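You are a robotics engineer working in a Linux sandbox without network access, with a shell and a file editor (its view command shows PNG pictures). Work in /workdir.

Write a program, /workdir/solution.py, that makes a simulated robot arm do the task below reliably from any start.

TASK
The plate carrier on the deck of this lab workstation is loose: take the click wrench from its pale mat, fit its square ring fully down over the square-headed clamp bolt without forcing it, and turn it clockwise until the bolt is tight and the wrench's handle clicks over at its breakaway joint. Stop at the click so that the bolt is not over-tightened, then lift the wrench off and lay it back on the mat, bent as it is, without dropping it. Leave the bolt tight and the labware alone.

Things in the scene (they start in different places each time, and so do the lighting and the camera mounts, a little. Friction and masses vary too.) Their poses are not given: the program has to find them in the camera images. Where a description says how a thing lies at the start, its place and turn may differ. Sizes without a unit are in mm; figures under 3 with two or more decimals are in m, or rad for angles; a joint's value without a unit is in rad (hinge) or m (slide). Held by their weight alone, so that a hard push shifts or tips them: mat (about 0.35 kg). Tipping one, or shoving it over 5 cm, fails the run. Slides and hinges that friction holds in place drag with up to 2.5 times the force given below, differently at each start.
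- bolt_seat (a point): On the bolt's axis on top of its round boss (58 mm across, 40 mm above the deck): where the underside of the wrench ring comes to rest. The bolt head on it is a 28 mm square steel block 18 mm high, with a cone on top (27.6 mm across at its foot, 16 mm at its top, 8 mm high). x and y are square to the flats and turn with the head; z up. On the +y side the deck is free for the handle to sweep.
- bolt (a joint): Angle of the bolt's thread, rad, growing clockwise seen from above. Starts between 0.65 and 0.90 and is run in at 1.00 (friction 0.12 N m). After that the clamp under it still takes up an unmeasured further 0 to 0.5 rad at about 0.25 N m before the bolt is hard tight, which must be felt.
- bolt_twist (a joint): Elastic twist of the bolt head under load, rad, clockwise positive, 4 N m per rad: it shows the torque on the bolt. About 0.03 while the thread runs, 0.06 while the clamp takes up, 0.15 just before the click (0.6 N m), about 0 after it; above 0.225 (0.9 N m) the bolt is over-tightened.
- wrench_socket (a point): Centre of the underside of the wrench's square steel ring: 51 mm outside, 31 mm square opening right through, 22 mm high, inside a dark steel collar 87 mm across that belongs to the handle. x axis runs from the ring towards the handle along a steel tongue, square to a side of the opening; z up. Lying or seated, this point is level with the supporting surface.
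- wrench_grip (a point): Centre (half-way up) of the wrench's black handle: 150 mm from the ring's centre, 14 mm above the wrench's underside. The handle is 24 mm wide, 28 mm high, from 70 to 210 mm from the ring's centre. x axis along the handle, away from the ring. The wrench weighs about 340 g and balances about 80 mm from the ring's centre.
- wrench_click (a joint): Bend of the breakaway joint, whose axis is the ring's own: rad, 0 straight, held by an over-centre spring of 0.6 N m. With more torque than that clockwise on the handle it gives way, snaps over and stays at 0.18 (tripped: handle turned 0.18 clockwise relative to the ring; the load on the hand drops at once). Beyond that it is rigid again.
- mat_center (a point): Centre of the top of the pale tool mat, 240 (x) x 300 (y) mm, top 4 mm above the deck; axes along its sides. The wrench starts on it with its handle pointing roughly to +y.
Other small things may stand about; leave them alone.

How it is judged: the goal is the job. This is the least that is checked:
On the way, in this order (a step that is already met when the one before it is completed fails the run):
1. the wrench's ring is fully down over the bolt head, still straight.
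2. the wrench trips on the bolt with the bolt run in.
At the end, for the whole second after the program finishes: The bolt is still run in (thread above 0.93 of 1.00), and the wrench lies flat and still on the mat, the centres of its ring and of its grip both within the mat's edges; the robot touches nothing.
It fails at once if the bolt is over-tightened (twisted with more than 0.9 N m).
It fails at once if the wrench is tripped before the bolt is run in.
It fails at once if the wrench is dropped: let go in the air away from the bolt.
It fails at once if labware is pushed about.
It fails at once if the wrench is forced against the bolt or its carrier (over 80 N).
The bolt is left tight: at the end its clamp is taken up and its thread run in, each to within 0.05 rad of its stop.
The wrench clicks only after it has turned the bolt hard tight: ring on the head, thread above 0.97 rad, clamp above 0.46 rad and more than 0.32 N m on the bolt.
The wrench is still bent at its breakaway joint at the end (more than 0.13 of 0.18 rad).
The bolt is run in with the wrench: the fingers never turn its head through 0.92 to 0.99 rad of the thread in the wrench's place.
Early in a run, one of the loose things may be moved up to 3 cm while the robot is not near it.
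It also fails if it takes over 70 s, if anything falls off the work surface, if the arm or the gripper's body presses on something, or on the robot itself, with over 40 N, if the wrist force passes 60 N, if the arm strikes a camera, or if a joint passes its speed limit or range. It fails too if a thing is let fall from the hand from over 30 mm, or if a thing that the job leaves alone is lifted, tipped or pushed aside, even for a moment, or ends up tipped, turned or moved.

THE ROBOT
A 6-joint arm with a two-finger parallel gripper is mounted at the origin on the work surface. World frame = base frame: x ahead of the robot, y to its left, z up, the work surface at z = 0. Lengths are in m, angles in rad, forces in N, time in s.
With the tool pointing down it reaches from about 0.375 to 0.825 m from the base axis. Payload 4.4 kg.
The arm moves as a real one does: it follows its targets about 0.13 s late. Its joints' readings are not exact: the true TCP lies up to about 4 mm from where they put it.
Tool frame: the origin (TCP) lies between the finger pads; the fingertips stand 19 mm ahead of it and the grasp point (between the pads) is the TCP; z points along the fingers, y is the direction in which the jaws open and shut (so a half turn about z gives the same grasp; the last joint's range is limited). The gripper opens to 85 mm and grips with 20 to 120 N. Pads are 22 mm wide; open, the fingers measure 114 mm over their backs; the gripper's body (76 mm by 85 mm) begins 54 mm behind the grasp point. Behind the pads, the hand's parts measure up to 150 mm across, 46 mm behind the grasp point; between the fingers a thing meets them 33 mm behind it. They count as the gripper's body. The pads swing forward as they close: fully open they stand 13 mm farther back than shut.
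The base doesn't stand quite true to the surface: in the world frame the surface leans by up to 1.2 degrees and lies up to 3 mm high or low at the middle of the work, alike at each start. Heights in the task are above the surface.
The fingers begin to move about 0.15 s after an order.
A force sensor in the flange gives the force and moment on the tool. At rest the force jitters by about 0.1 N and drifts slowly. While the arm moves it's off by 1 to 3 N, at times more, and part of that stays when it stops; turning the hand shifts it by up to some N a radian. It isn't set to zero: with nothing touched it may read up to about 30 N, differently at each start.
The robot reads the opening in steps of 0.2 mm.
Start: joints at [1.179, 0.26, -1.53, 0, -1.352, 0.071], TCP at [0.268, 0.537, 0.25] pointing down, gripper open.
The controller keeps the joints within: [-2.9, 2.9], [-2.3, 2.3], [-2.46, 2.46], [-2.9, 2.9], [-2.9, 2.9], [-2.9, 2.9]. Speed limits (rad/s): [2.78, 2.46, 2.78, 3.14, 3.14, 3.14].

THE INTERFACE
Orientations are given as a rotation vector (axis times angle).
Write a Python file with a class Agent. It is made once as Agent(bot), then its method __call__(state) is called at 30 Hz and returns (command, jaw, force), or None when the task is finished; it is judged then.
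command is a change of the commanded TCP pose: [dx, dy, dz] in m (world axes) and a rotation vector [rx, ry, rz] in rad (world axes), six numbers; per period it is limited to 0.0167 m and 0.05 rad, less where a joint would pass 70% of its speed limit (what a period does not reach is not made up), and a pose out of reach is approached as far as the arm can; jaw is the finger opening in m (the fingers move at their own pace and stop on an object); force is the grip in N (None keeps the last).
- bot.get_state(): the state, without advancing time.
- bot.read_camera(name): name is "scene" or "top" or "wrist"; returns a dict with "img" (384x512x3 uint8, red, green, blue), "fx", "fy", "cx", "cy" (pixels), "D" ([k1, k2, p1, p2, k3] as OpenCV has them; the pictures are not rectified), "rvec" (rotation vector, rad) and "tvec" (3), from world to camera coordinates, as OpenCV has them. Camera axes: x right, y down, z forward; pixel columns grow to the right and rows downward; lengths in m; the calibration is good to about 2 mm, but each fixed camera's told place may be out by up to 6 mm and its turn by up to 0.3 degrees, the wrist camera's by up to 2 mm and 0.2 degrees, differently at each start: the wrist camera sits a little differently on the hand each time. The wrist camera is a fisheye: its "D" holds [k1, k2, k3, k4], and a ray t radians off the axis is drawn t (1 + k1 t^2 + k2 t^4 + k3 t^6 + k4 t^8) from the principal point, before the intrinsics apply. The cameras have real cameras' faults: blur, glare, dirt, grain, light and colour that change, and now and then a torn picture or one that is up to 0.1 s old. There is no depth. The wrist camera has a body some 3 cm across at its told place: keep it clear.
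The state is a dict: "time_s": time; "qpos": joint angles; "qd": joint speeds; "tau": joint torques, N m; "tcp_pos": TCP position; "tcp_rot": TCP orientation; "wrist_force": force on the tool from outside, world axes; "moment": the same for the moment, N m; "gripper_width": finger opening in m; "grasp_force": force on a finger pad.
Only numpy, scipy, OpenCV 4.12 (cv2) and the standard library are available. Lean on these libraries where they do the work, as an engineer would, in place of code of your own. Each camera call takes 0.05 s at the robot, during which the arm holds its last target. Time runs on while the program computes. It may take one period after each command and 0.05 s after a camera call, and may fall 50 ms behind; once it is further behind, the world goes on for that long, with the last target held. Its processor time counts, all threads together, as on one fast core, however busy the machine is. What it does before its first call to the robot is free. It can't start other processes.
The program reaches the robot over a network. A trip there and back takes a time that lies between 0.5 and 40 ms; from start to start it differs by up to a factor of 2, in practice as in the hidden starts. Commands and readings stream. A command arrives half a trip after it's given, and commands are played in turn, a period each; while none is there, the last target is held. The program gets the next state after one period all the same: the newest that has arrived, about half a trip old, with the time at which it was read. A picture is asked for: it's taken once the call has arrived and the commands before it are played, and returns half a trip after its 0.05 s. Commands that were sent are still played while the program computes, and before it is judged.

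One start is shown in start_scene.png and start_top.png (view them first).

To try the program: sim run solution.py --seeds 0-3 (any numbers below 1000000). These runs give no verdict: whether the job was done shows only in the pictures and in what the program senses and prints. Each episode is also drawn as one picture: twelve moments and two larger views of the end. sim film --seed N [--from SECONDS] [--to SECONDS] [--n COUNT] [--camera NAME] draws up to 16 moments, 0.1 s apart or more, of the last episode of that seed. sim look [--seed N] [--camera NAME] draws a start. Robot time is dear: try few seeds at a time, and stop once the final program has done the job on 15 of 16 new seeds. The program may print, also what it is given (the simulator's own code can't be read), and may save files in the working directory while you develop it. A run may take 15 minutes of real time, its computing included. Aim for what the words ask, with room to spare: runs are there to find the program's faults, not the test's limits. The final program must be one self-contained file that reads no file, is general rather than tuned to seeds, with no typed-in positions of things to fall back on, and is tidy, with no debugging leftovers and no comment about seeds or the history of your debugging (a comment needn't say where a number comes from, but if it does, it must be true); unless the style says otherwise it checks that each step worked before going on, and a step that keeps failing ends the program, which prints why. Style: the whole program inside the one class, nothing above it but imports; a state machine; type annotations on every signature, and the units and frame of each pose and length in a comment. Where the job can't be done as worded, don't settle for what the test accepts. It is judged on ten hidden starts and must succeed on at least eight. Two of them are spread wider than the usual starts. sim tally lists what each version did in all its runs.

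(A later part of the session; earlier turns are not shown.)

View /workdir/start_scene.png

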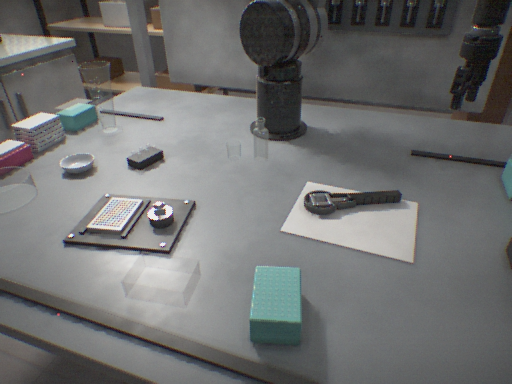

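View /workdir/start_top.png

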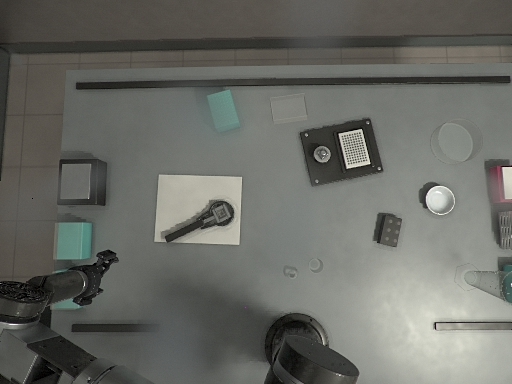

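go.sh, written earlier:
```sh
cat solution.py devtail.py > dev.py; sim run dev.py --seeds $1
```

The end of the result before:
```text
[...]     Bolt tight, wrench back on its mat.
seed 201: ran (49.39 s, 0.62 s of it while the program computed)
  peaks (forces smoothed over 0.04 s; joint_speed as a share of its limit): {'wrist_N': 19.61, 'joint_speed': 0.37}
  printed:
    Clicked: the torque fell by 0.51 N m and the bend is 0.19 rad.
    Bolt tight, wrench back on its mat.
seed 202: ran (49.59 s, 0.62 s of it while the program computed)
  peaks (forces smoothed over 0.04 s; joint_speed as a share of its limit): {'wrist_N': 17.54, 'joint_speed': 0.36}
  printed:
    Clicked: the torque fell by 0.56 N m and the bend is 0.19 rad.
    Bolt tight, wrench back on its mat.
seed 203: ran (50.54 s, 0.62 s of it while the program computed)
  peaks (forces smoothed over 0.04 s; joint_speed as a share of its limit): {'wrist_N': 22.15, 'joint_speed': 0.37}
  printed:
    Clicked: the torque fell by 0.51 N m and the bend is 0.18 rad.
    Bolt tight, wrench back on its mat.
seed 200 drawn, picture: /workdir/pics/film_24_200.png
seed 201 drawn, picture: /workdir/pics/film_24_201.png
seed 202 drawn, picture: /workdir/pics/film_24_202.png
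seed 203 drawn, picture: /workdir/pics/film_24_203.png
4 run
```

```bash
cd /workdir; sim run solution.py --seeds 204-209 | grep -v drawn; sim run solution.py --seeds 210-215 | grep -v drawn; python3 -c "
import cv2,glob,numpy as np
T=[]
for s in range(200,216):
    i=cv2.imread(glob.glob(f'pics/film_*_{s}.png')[0])
    a=np.vstack([i[0:225,0:300],i[450:675,900:1200]]);b=i[675:1125,150:450]
    t=np.hstack([a,b]);cv2.putText(t,str(s),(310,440),0,.8,(0,255,255),2);T.append(t)
cv2.imwrite('/tmp/a.png',np.vstack([np.hstack(T[i:i+3]) for i in (0,3,6)]));T+=[T[0]*0]*2;cv2.imwrite('/tmp/b.png',np.vstack([np.hstack(T[i:i+3]) for i in (9,12,15)]))"
```

View /tmp/a.png

View /tmp/b.png

```text
seed 204: ran (46.34 s, 0.62 s of it while the program computed)
  peaks (forces smoothed over 0.04 s; joint_speed as a share of its limit): {'wrist_N': 13.7, 'joint_speed': 0.43}
  printed:
    Clicked: the torque fell by 0.60 N m and the bend is 0.17 rad.
    Bolt tight, wrench back on its mat.
seed 205: ran (50.09 s, 0.6 s of it while the program computed)
  peaks (forces smoothed over 0.04 s; joint_speed as a share of its limit): {'wrist_N': 24.1, 'joint_speed': 0.37}
  printed:
    Clicked: the torque fell by 0.47 N m and the bend is 0.18 rad.
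    Bolt tight, wrench back on its mat.
seed 206: ran (46.9 s, 0.61 s of it while the program computed)
  peaks (forces smoothed over 0.04 s; joint_speed as a share of its limit): {'wrist_N': 19.78, 'joint_speed': 0.39}
  printed:
    Clicked: the torque fell by 0.60 N m and the bend is 0.19 rad.
    Bolt tight, wrench back on its mat.
seed 207: ran (52.6 s, 0.55 s of it while the program computed)
  peaks (forces smoothed over 0.04 s; joint_speed as a share of its limit): {'wrist_N': 23.29, 'joint_speed': 0.39}
  printed:
    Clicked: the torque fell by 0.45 N m and the bend is 0.18 rad.
    Bolt tight, wrench back on its mat.
seed 208: ran (50.13 s, 0.58 s of it while the program computed)
  peaks (forces smoothed over 0.04 s; joint_speed as a share of its limit): {'wrist_N': 25.93, 'joint_speed': 0.38}
  printed:
    Clicked: the torque fell by 0.45 N m and the bend is 0.20 rad.
    Bolt tight, wrench back on its mat.
seed 209: ran (47.13 s, 0.62 s of it while the program computed)
  peaks (forces smoothed over 0.04 s; joint_speed as a share of its limit): {'wrist_N': 15.38, 'joint_speed': 0.48}
  printed:
    Clicked: the torque fell by 0.61 N m and the bend is 0.17 rad.
    Bolt tight, wrench back on its mat.
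6 run
seed 210: ran (50.1 s, 0.53 s of it while the program computed)
  peaks (forces smoothed over 0.04 s; joint_speed as a share of its limit): {'wrist_N': 20.27, 'joint_speed': 0.39}
  printed:
    Clicked: the torque fell by 0.52 N m and the bend is 0.18 rad.
    Bolt tight, wrench back on its mat.
seed 211: ran (47.69 s, 0.59 s of it while the program computed)
  peaks (forces smoothed over 0.04 s; joint_speed as a share of its limit): {'wrist_N': 20.4, 'joint_speed': 0.43}
  printed:
    Clicked: the torque fell by 0.52 N m and the bend is 0.17 rad.
    Bolt tight, wrench back on its mat.
seed 212: ran (52.36 s, 0.61 s of it while the program computed)
  peaks (forces smoothed over 0.04 s; joint_speed as a share of its limit): {'wrist_N': 22.17, 'joint_speed': 0.41}
  printed:
    Clicked: the torque fell by 0.49 N m and the bend is 0.18 rad.
    Bolt tight, wrench back on its mat.
seed 213: ran (49.6 s, 0.55 s of it while the program computed)
  peaks (forces smoothed over 0.04 s; joint_speed as a share of its limit): {'wrist_N': 15.89, 'joint_speed': 0.4}
  printed:
    Clicked: the torque fell by 0.60 N m and the bend is 0.18 rad.
    Bolt tight, wrench back on its mat.
seed 214: ran (48.5 s, 0.62 s of it while the program computed)
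  peaks (forces smoothed over 0.04 s; joint_speed as a share of its limit): {'wrist_N': 19.91, 'joint_speed': 0.38}
  printed:
    Clicked: the torque fell by 0.47 N m and the bend is 0.17 rad.
    Bolt tight, wrench back on its mat.
seed 215: ran (48.22 s, 0.63 s of it while the program computed)
  peaks (forces smoothed over 0.04 s; joint_speed as a share of its limit): {'wrist_N': 24.87, 'joint_speed': 0.37}
  printed:
    Clicked: the torque fell by 0.50 N m and the bend is 0.17 rad.
    Bolt tight, wrench back on its mat.
6 run
```

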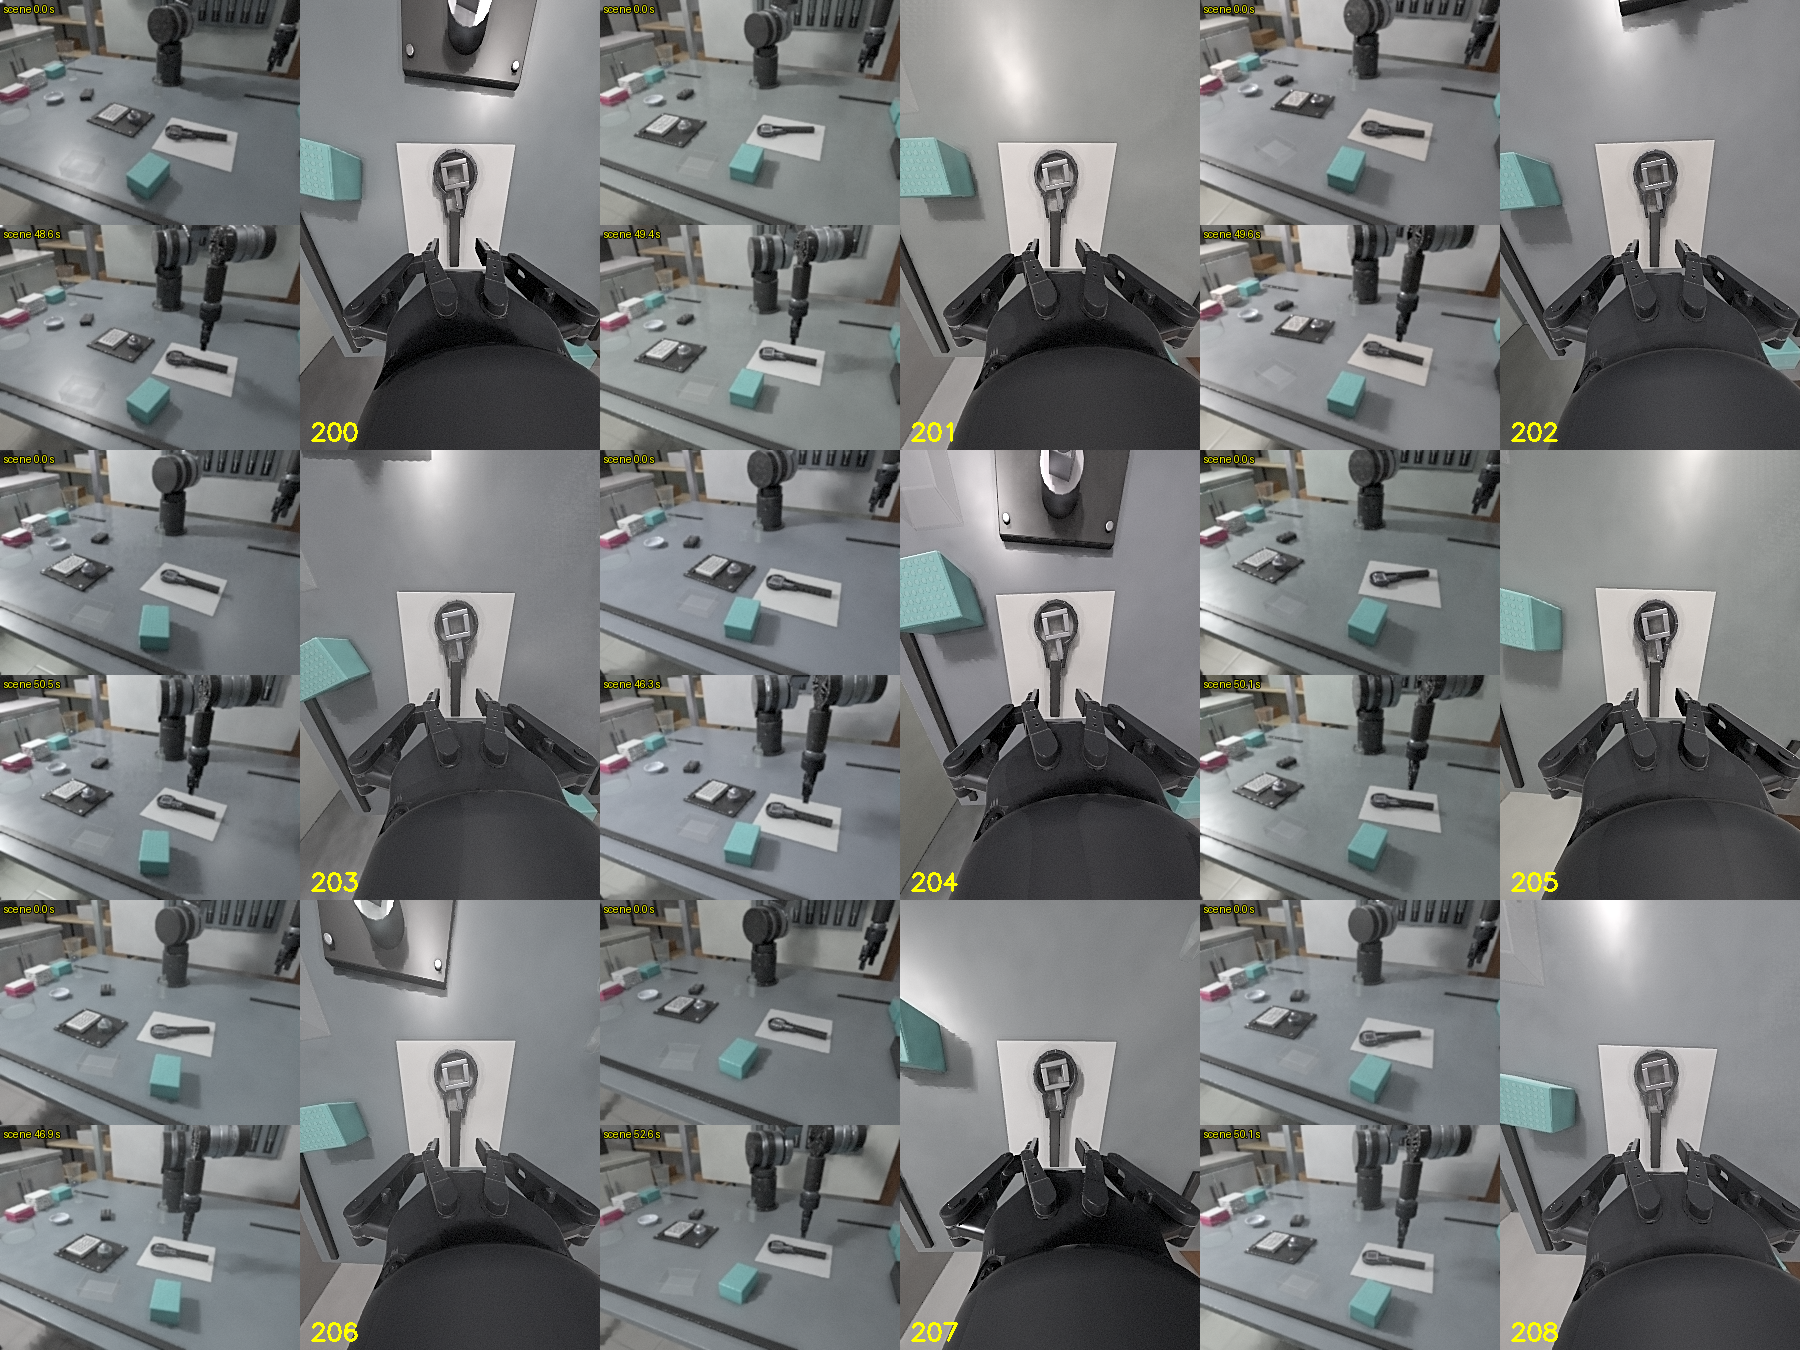

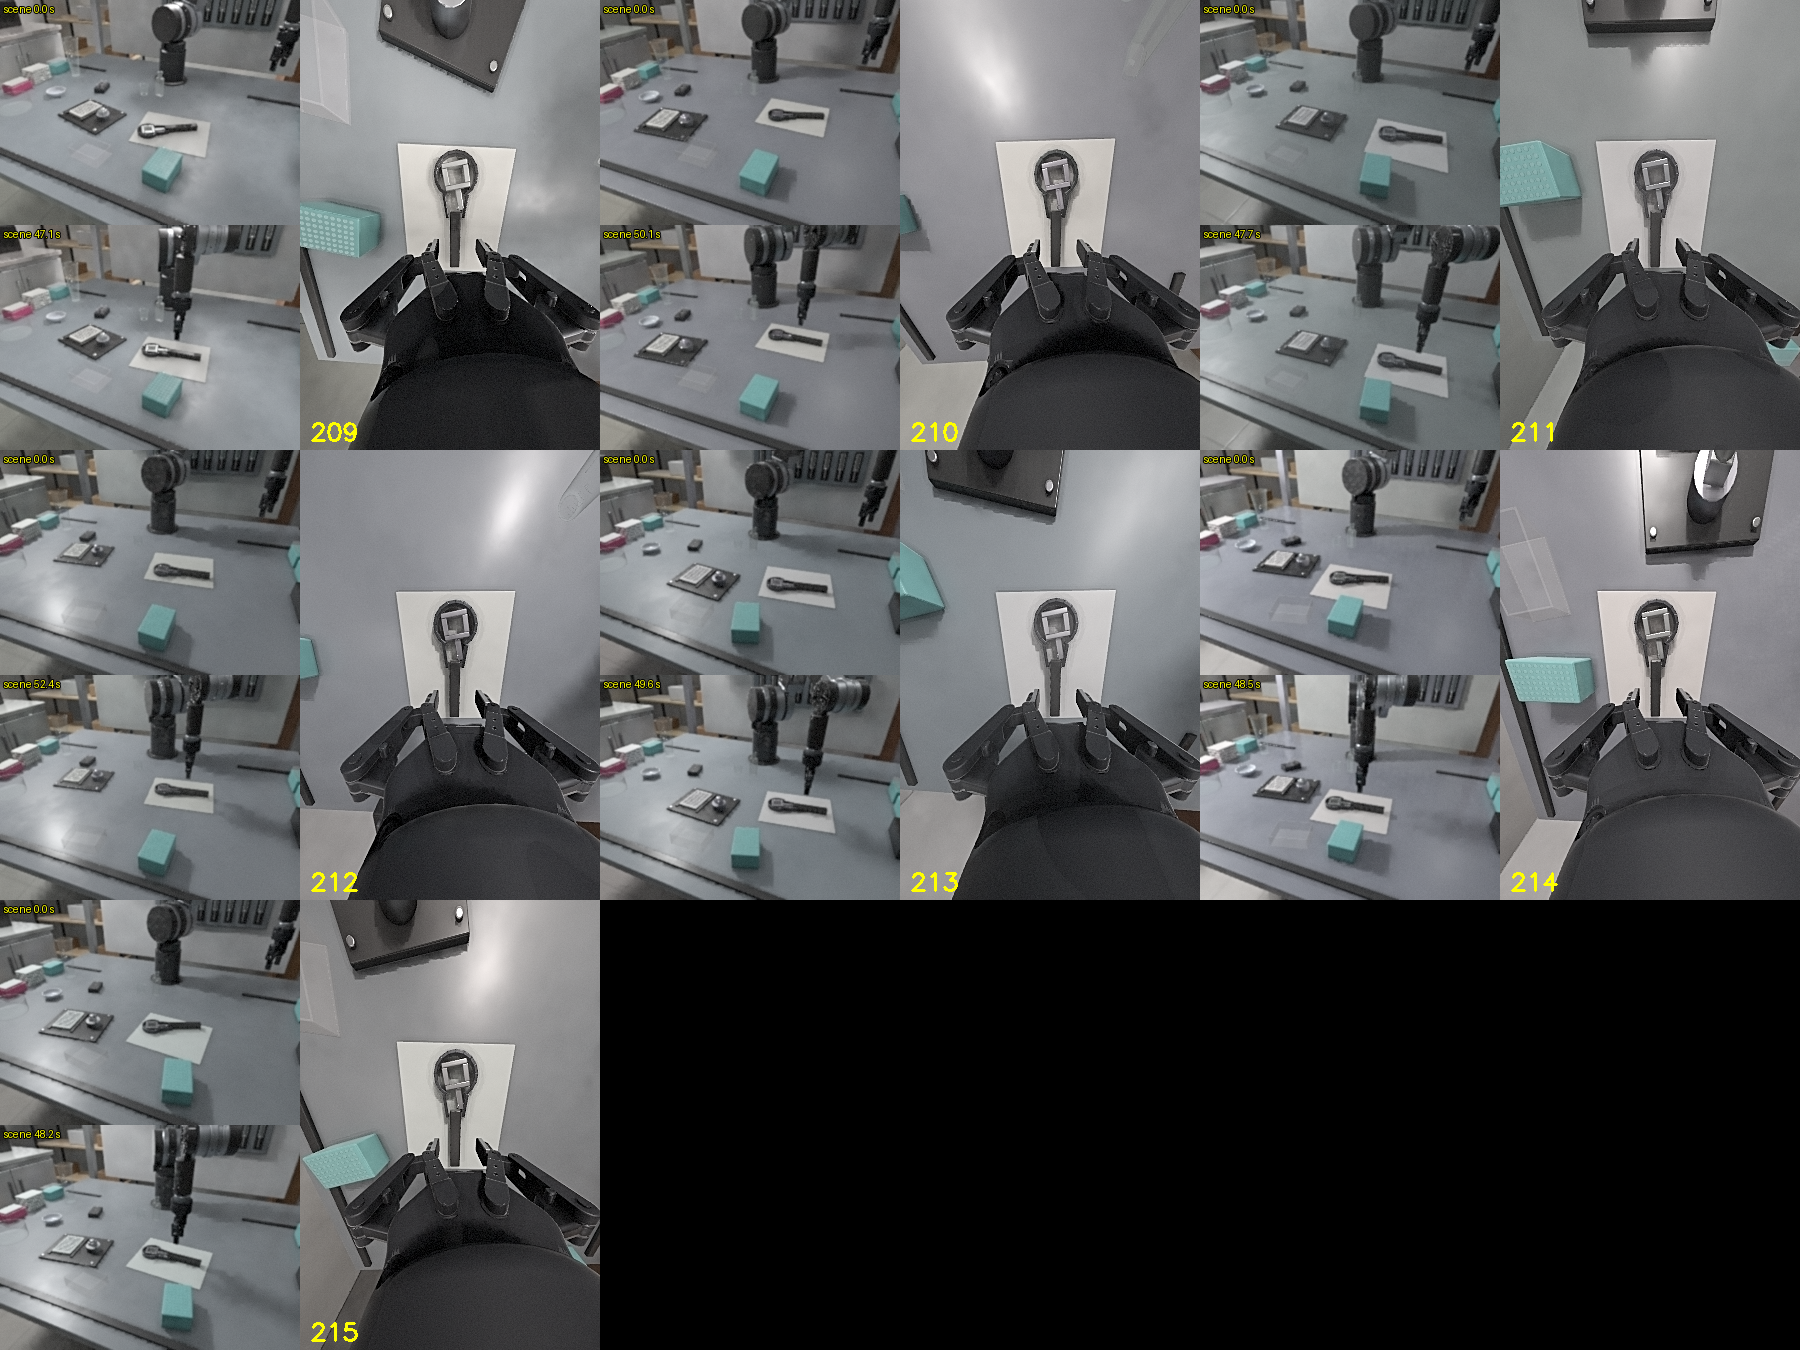

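```bash
cd /workdir; sim tally | tail -40; mkdir -p dev; for f in *.py go.sh data old; do [ $f != solution.py ] && mv $f dev/; done; rm -rf __pycache__; ls; grep -n -i -E "seed|pickle|open\(|debug" solution.py; head -12 solution.py
```

```text
version 1, probe0.py: 1 runs, on seeds 0; peak wrist force 0 N, highest fall 0 mm, largest shift of a thing to be left alone 0 mm
version 2, probe1.py: 2 runs, on seeds 0-1; peak wrist force 2 N, highest fall 0 mm, largest shift of a thing to be left alone 0 mm
version 3, probe2.py: 4 runs, on seeds 0-3; peak wrist force 57 N, highest fall 0 mm, largest shift of a thing to be left alone 0 mm
version 4, dev.py: 1 runs, on seeds 0; peak wrist force 26 N, highest fall 0 mm, largest shift of a thing to be left alone 0 mm
version 5, dev.py: 2 runs, on seeds 0-1; peak wrist force 27 N, highest fall 0 mm, largest shift of a thing to be left alone 0 mm
version 6, dev.py: 4 runs, on seeds 0,2-4; peak wrist force 22 N, highest fall 0 mm, largest shift of a thing to be left alone 0 mm
version 7, inj.py: 1 runs, on seeds 5; peak wrist force 26 N, highest fall 0 mm, largest shift of a thing to be left alone 0 mm
version 8, inj.py: 1 runs, on seeds 6; peak wrist force 20 N, highest fall 0 mm, largest shift of a thing to be left alone 0 mm
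version 9, dev.py: 4 runs, on seeds 18,112,137,139; peak wrist force 25 N, highest fall 0 mm, largest shift of a thing to be left alone 64 mm
version 10, solution.py as it stands: 16 runs, on seeds 200-215; peak wrist force 26 N, highest fall 0 mm, largest shift of a thing to be left alone 0 mm
dev
pics
solution.py
start_scene.png
start_top.png
from collections import deque
from typing import Any, Callable, Generator, NamedTuple, Optional

import cv2
import numpy as np
from scipy.ndimage import gaussian_filter, gaussian_filter1d
from scipy.optimize import least_squares
from scipy.spatial.transform import Rotation


class Agent:
    """Tightens the carrier's clamp bolt with the click wrench and lays the wrench back.
```

```bash
cd /workdir; mv dev/* .; rmdir dev; sim tally dev.py | tail; for s in 18 112 137 139; do sim film --seed $s --n 2 --camera top; done; ls -t pics | head -4
```

View /workdir/pics/film_19_137.png

View /workdir/pics/film_18_112.png

```text
version 1, probe0.py: 1 runs, on seeds 0; peak wrist force 0 N, highest fall 0 mm, largest shift of a thing to be left alone 0 mm
version 2, probe1.py: 2 runs, on seeds 0-1; peak wrist force 2 N, highest fall 0 mm, largest shift of a thing to be left alone 0 mm
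version 3, probe2.py: 4 runs, on seeds 0-3; peak wrist force 57 N, highest fall 0 mm, largest shift of a thing to be left alone 0 mm
version 4, dev.py: 1 runs, on seeds 0; peak wrist force 26 N, highest fall 0 mm, largest shift of a thing to be left alone 0 mm
version 5, dev.py: 2 runs, on seeds 0-1; peak wrist force 27 N, highest fall 0 mm, largest shift of a thing to be left alone 0 mm
version 6, dev.py: 4 runs, on seeds 0,2-4; peak wrist force 22 N, highest fall 0 mm, largest shift of a thing to be left alone 0 mm
version 7, inj.py: 1 runs, on seeds 5; peak wrist force 26 N, highest fall 0 mm, largest shift of a thing to be left alone 0 mm
version 8, inj.py: 1 runs, on seeds 6; peak wrist force 20 N, highest fall 0 mm, largest shift of a thing to be left alone 0 mm
version 9, dev.py as it stands: 4 runs, on seeds 18,112,137,139; peak wrist force 25 N, highest fall 0 mm, largest shift of a thing to be left alone 64 mm
version 10, solution.py: 16 runs, on seeds 200-215; peak wrist force 26 N, highest fall 0 mm, largest shift of a thing to be left alone 0 mm
picture: /workdir/pics/part_1_18.png
picture: /workdir/pics/part_2_112.png
picture: /workdir/pics/part_3_137.png
picture: /workdir/pics/part_4_139.png
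part_4_139.png
part_3_137.png
part_2_112.png
part_1_18.png
```

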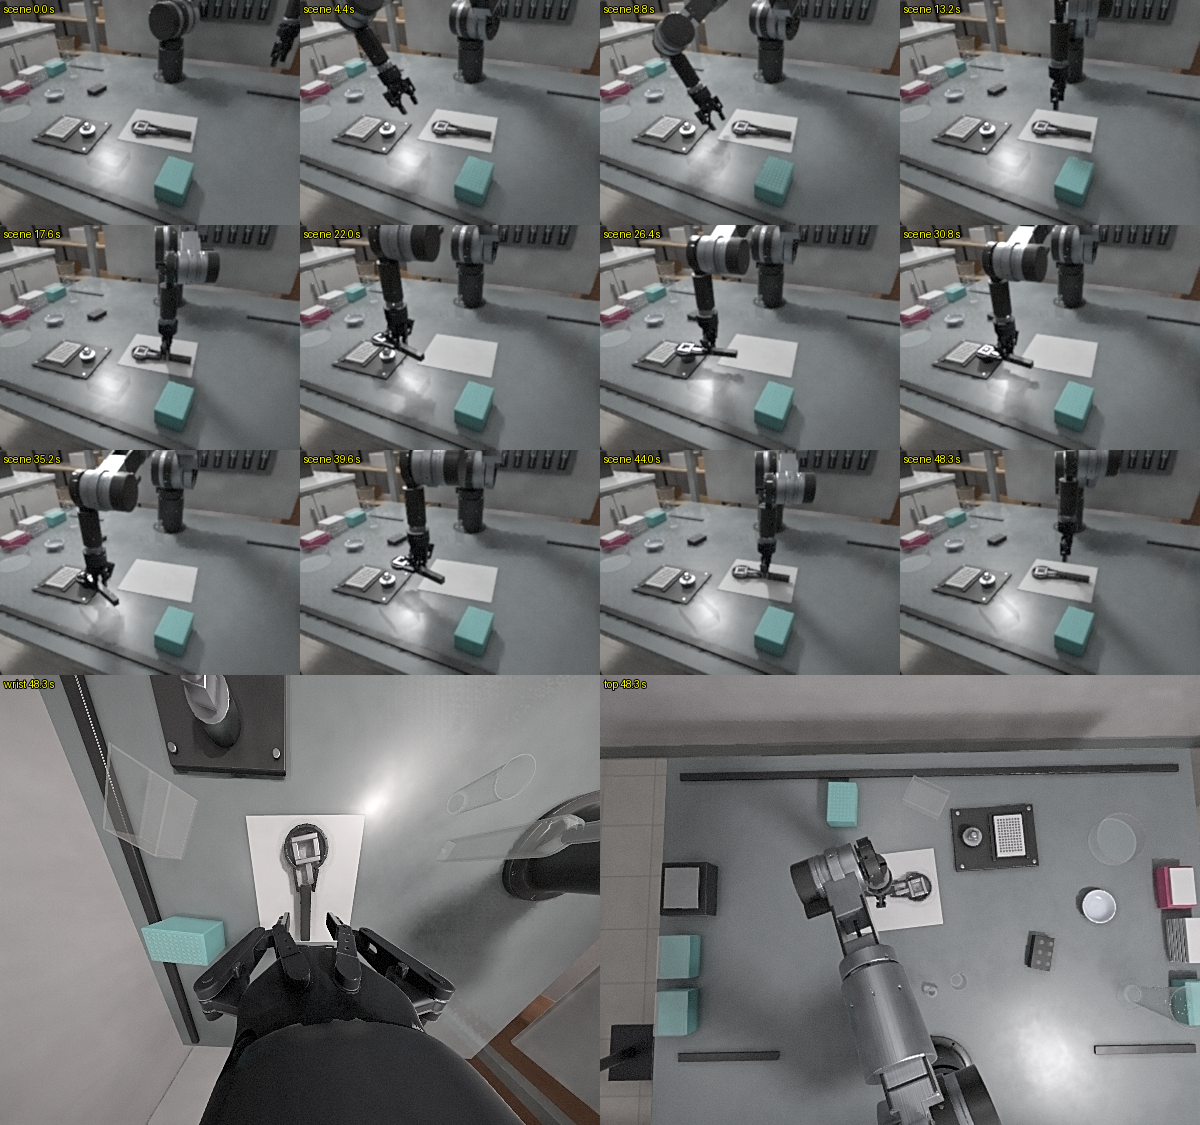

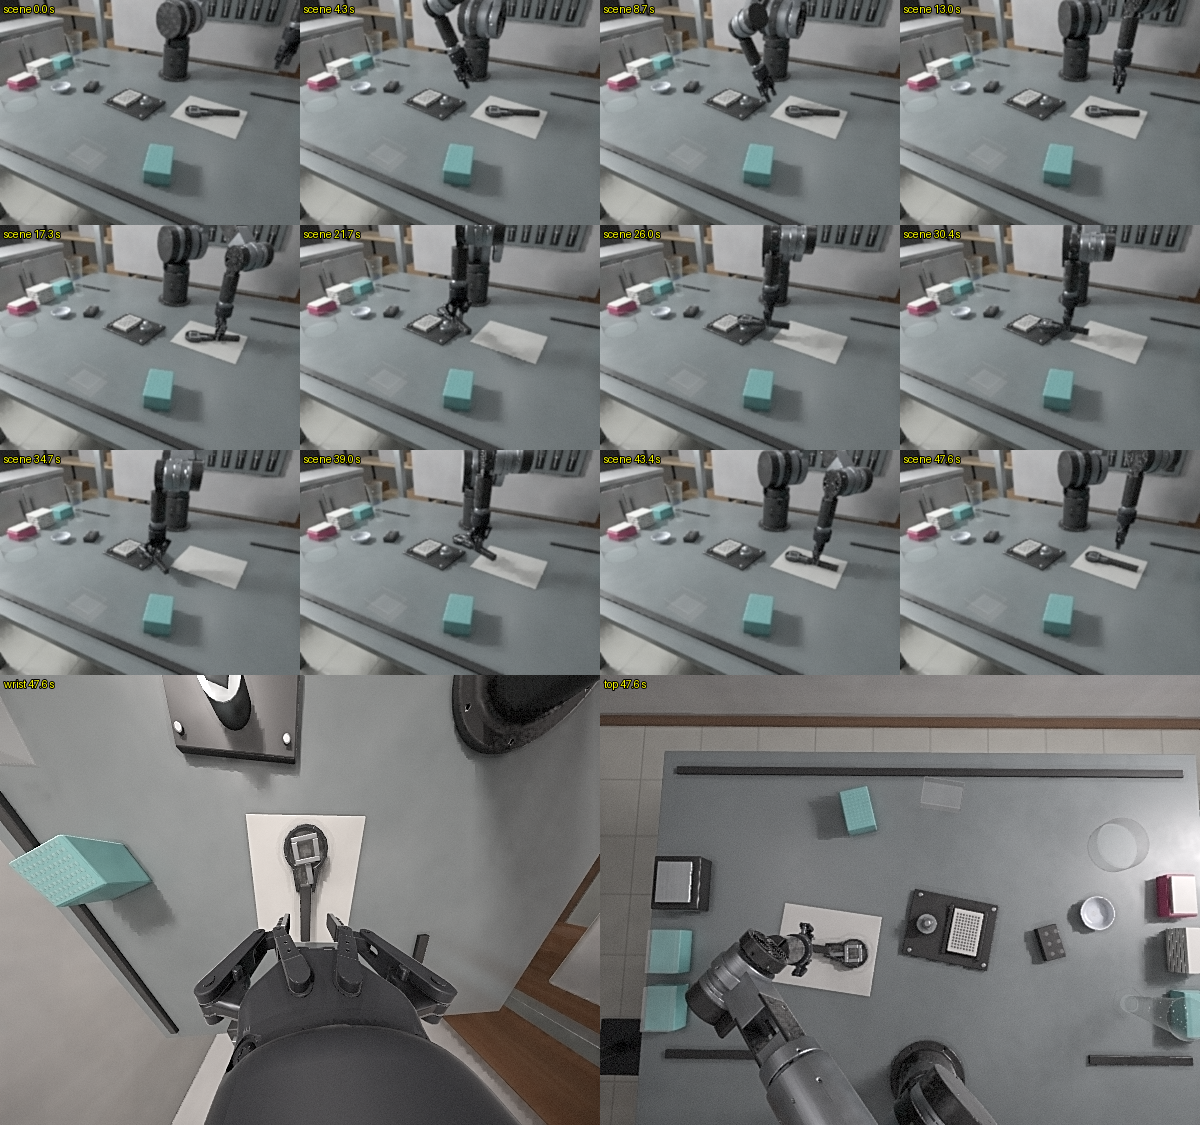

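```bash
cd /workdir; python3 -c "
import cv2,numpy as np
T=[]
for n in ['1_18','2_112','3_137','4_139']:
    i=cv2.imread(f'pics/part_{n}.png');h,w=i.shape[:2];print(i.shape)
    a,b=i[:,:w//2],i[:,w//2:];d=np.clip(cv2.absdiff(a,b).astype(int)*6,0,255).astype(np.uint8);T.append(np.hstack([a,b,d]))
cv2.imwrite('/tmp/a.png',np.vstack(T))"; sim film --seed 137 --from 29 --to 37 --n 9 --camera scene
```

View /tmp/a.png

```text
(450, 1200, 3)
(450, 1200, 3)
(450, 1200, 3)
(450, 1200, 3)
picture: /workdir/pics/part_5_137.png
```

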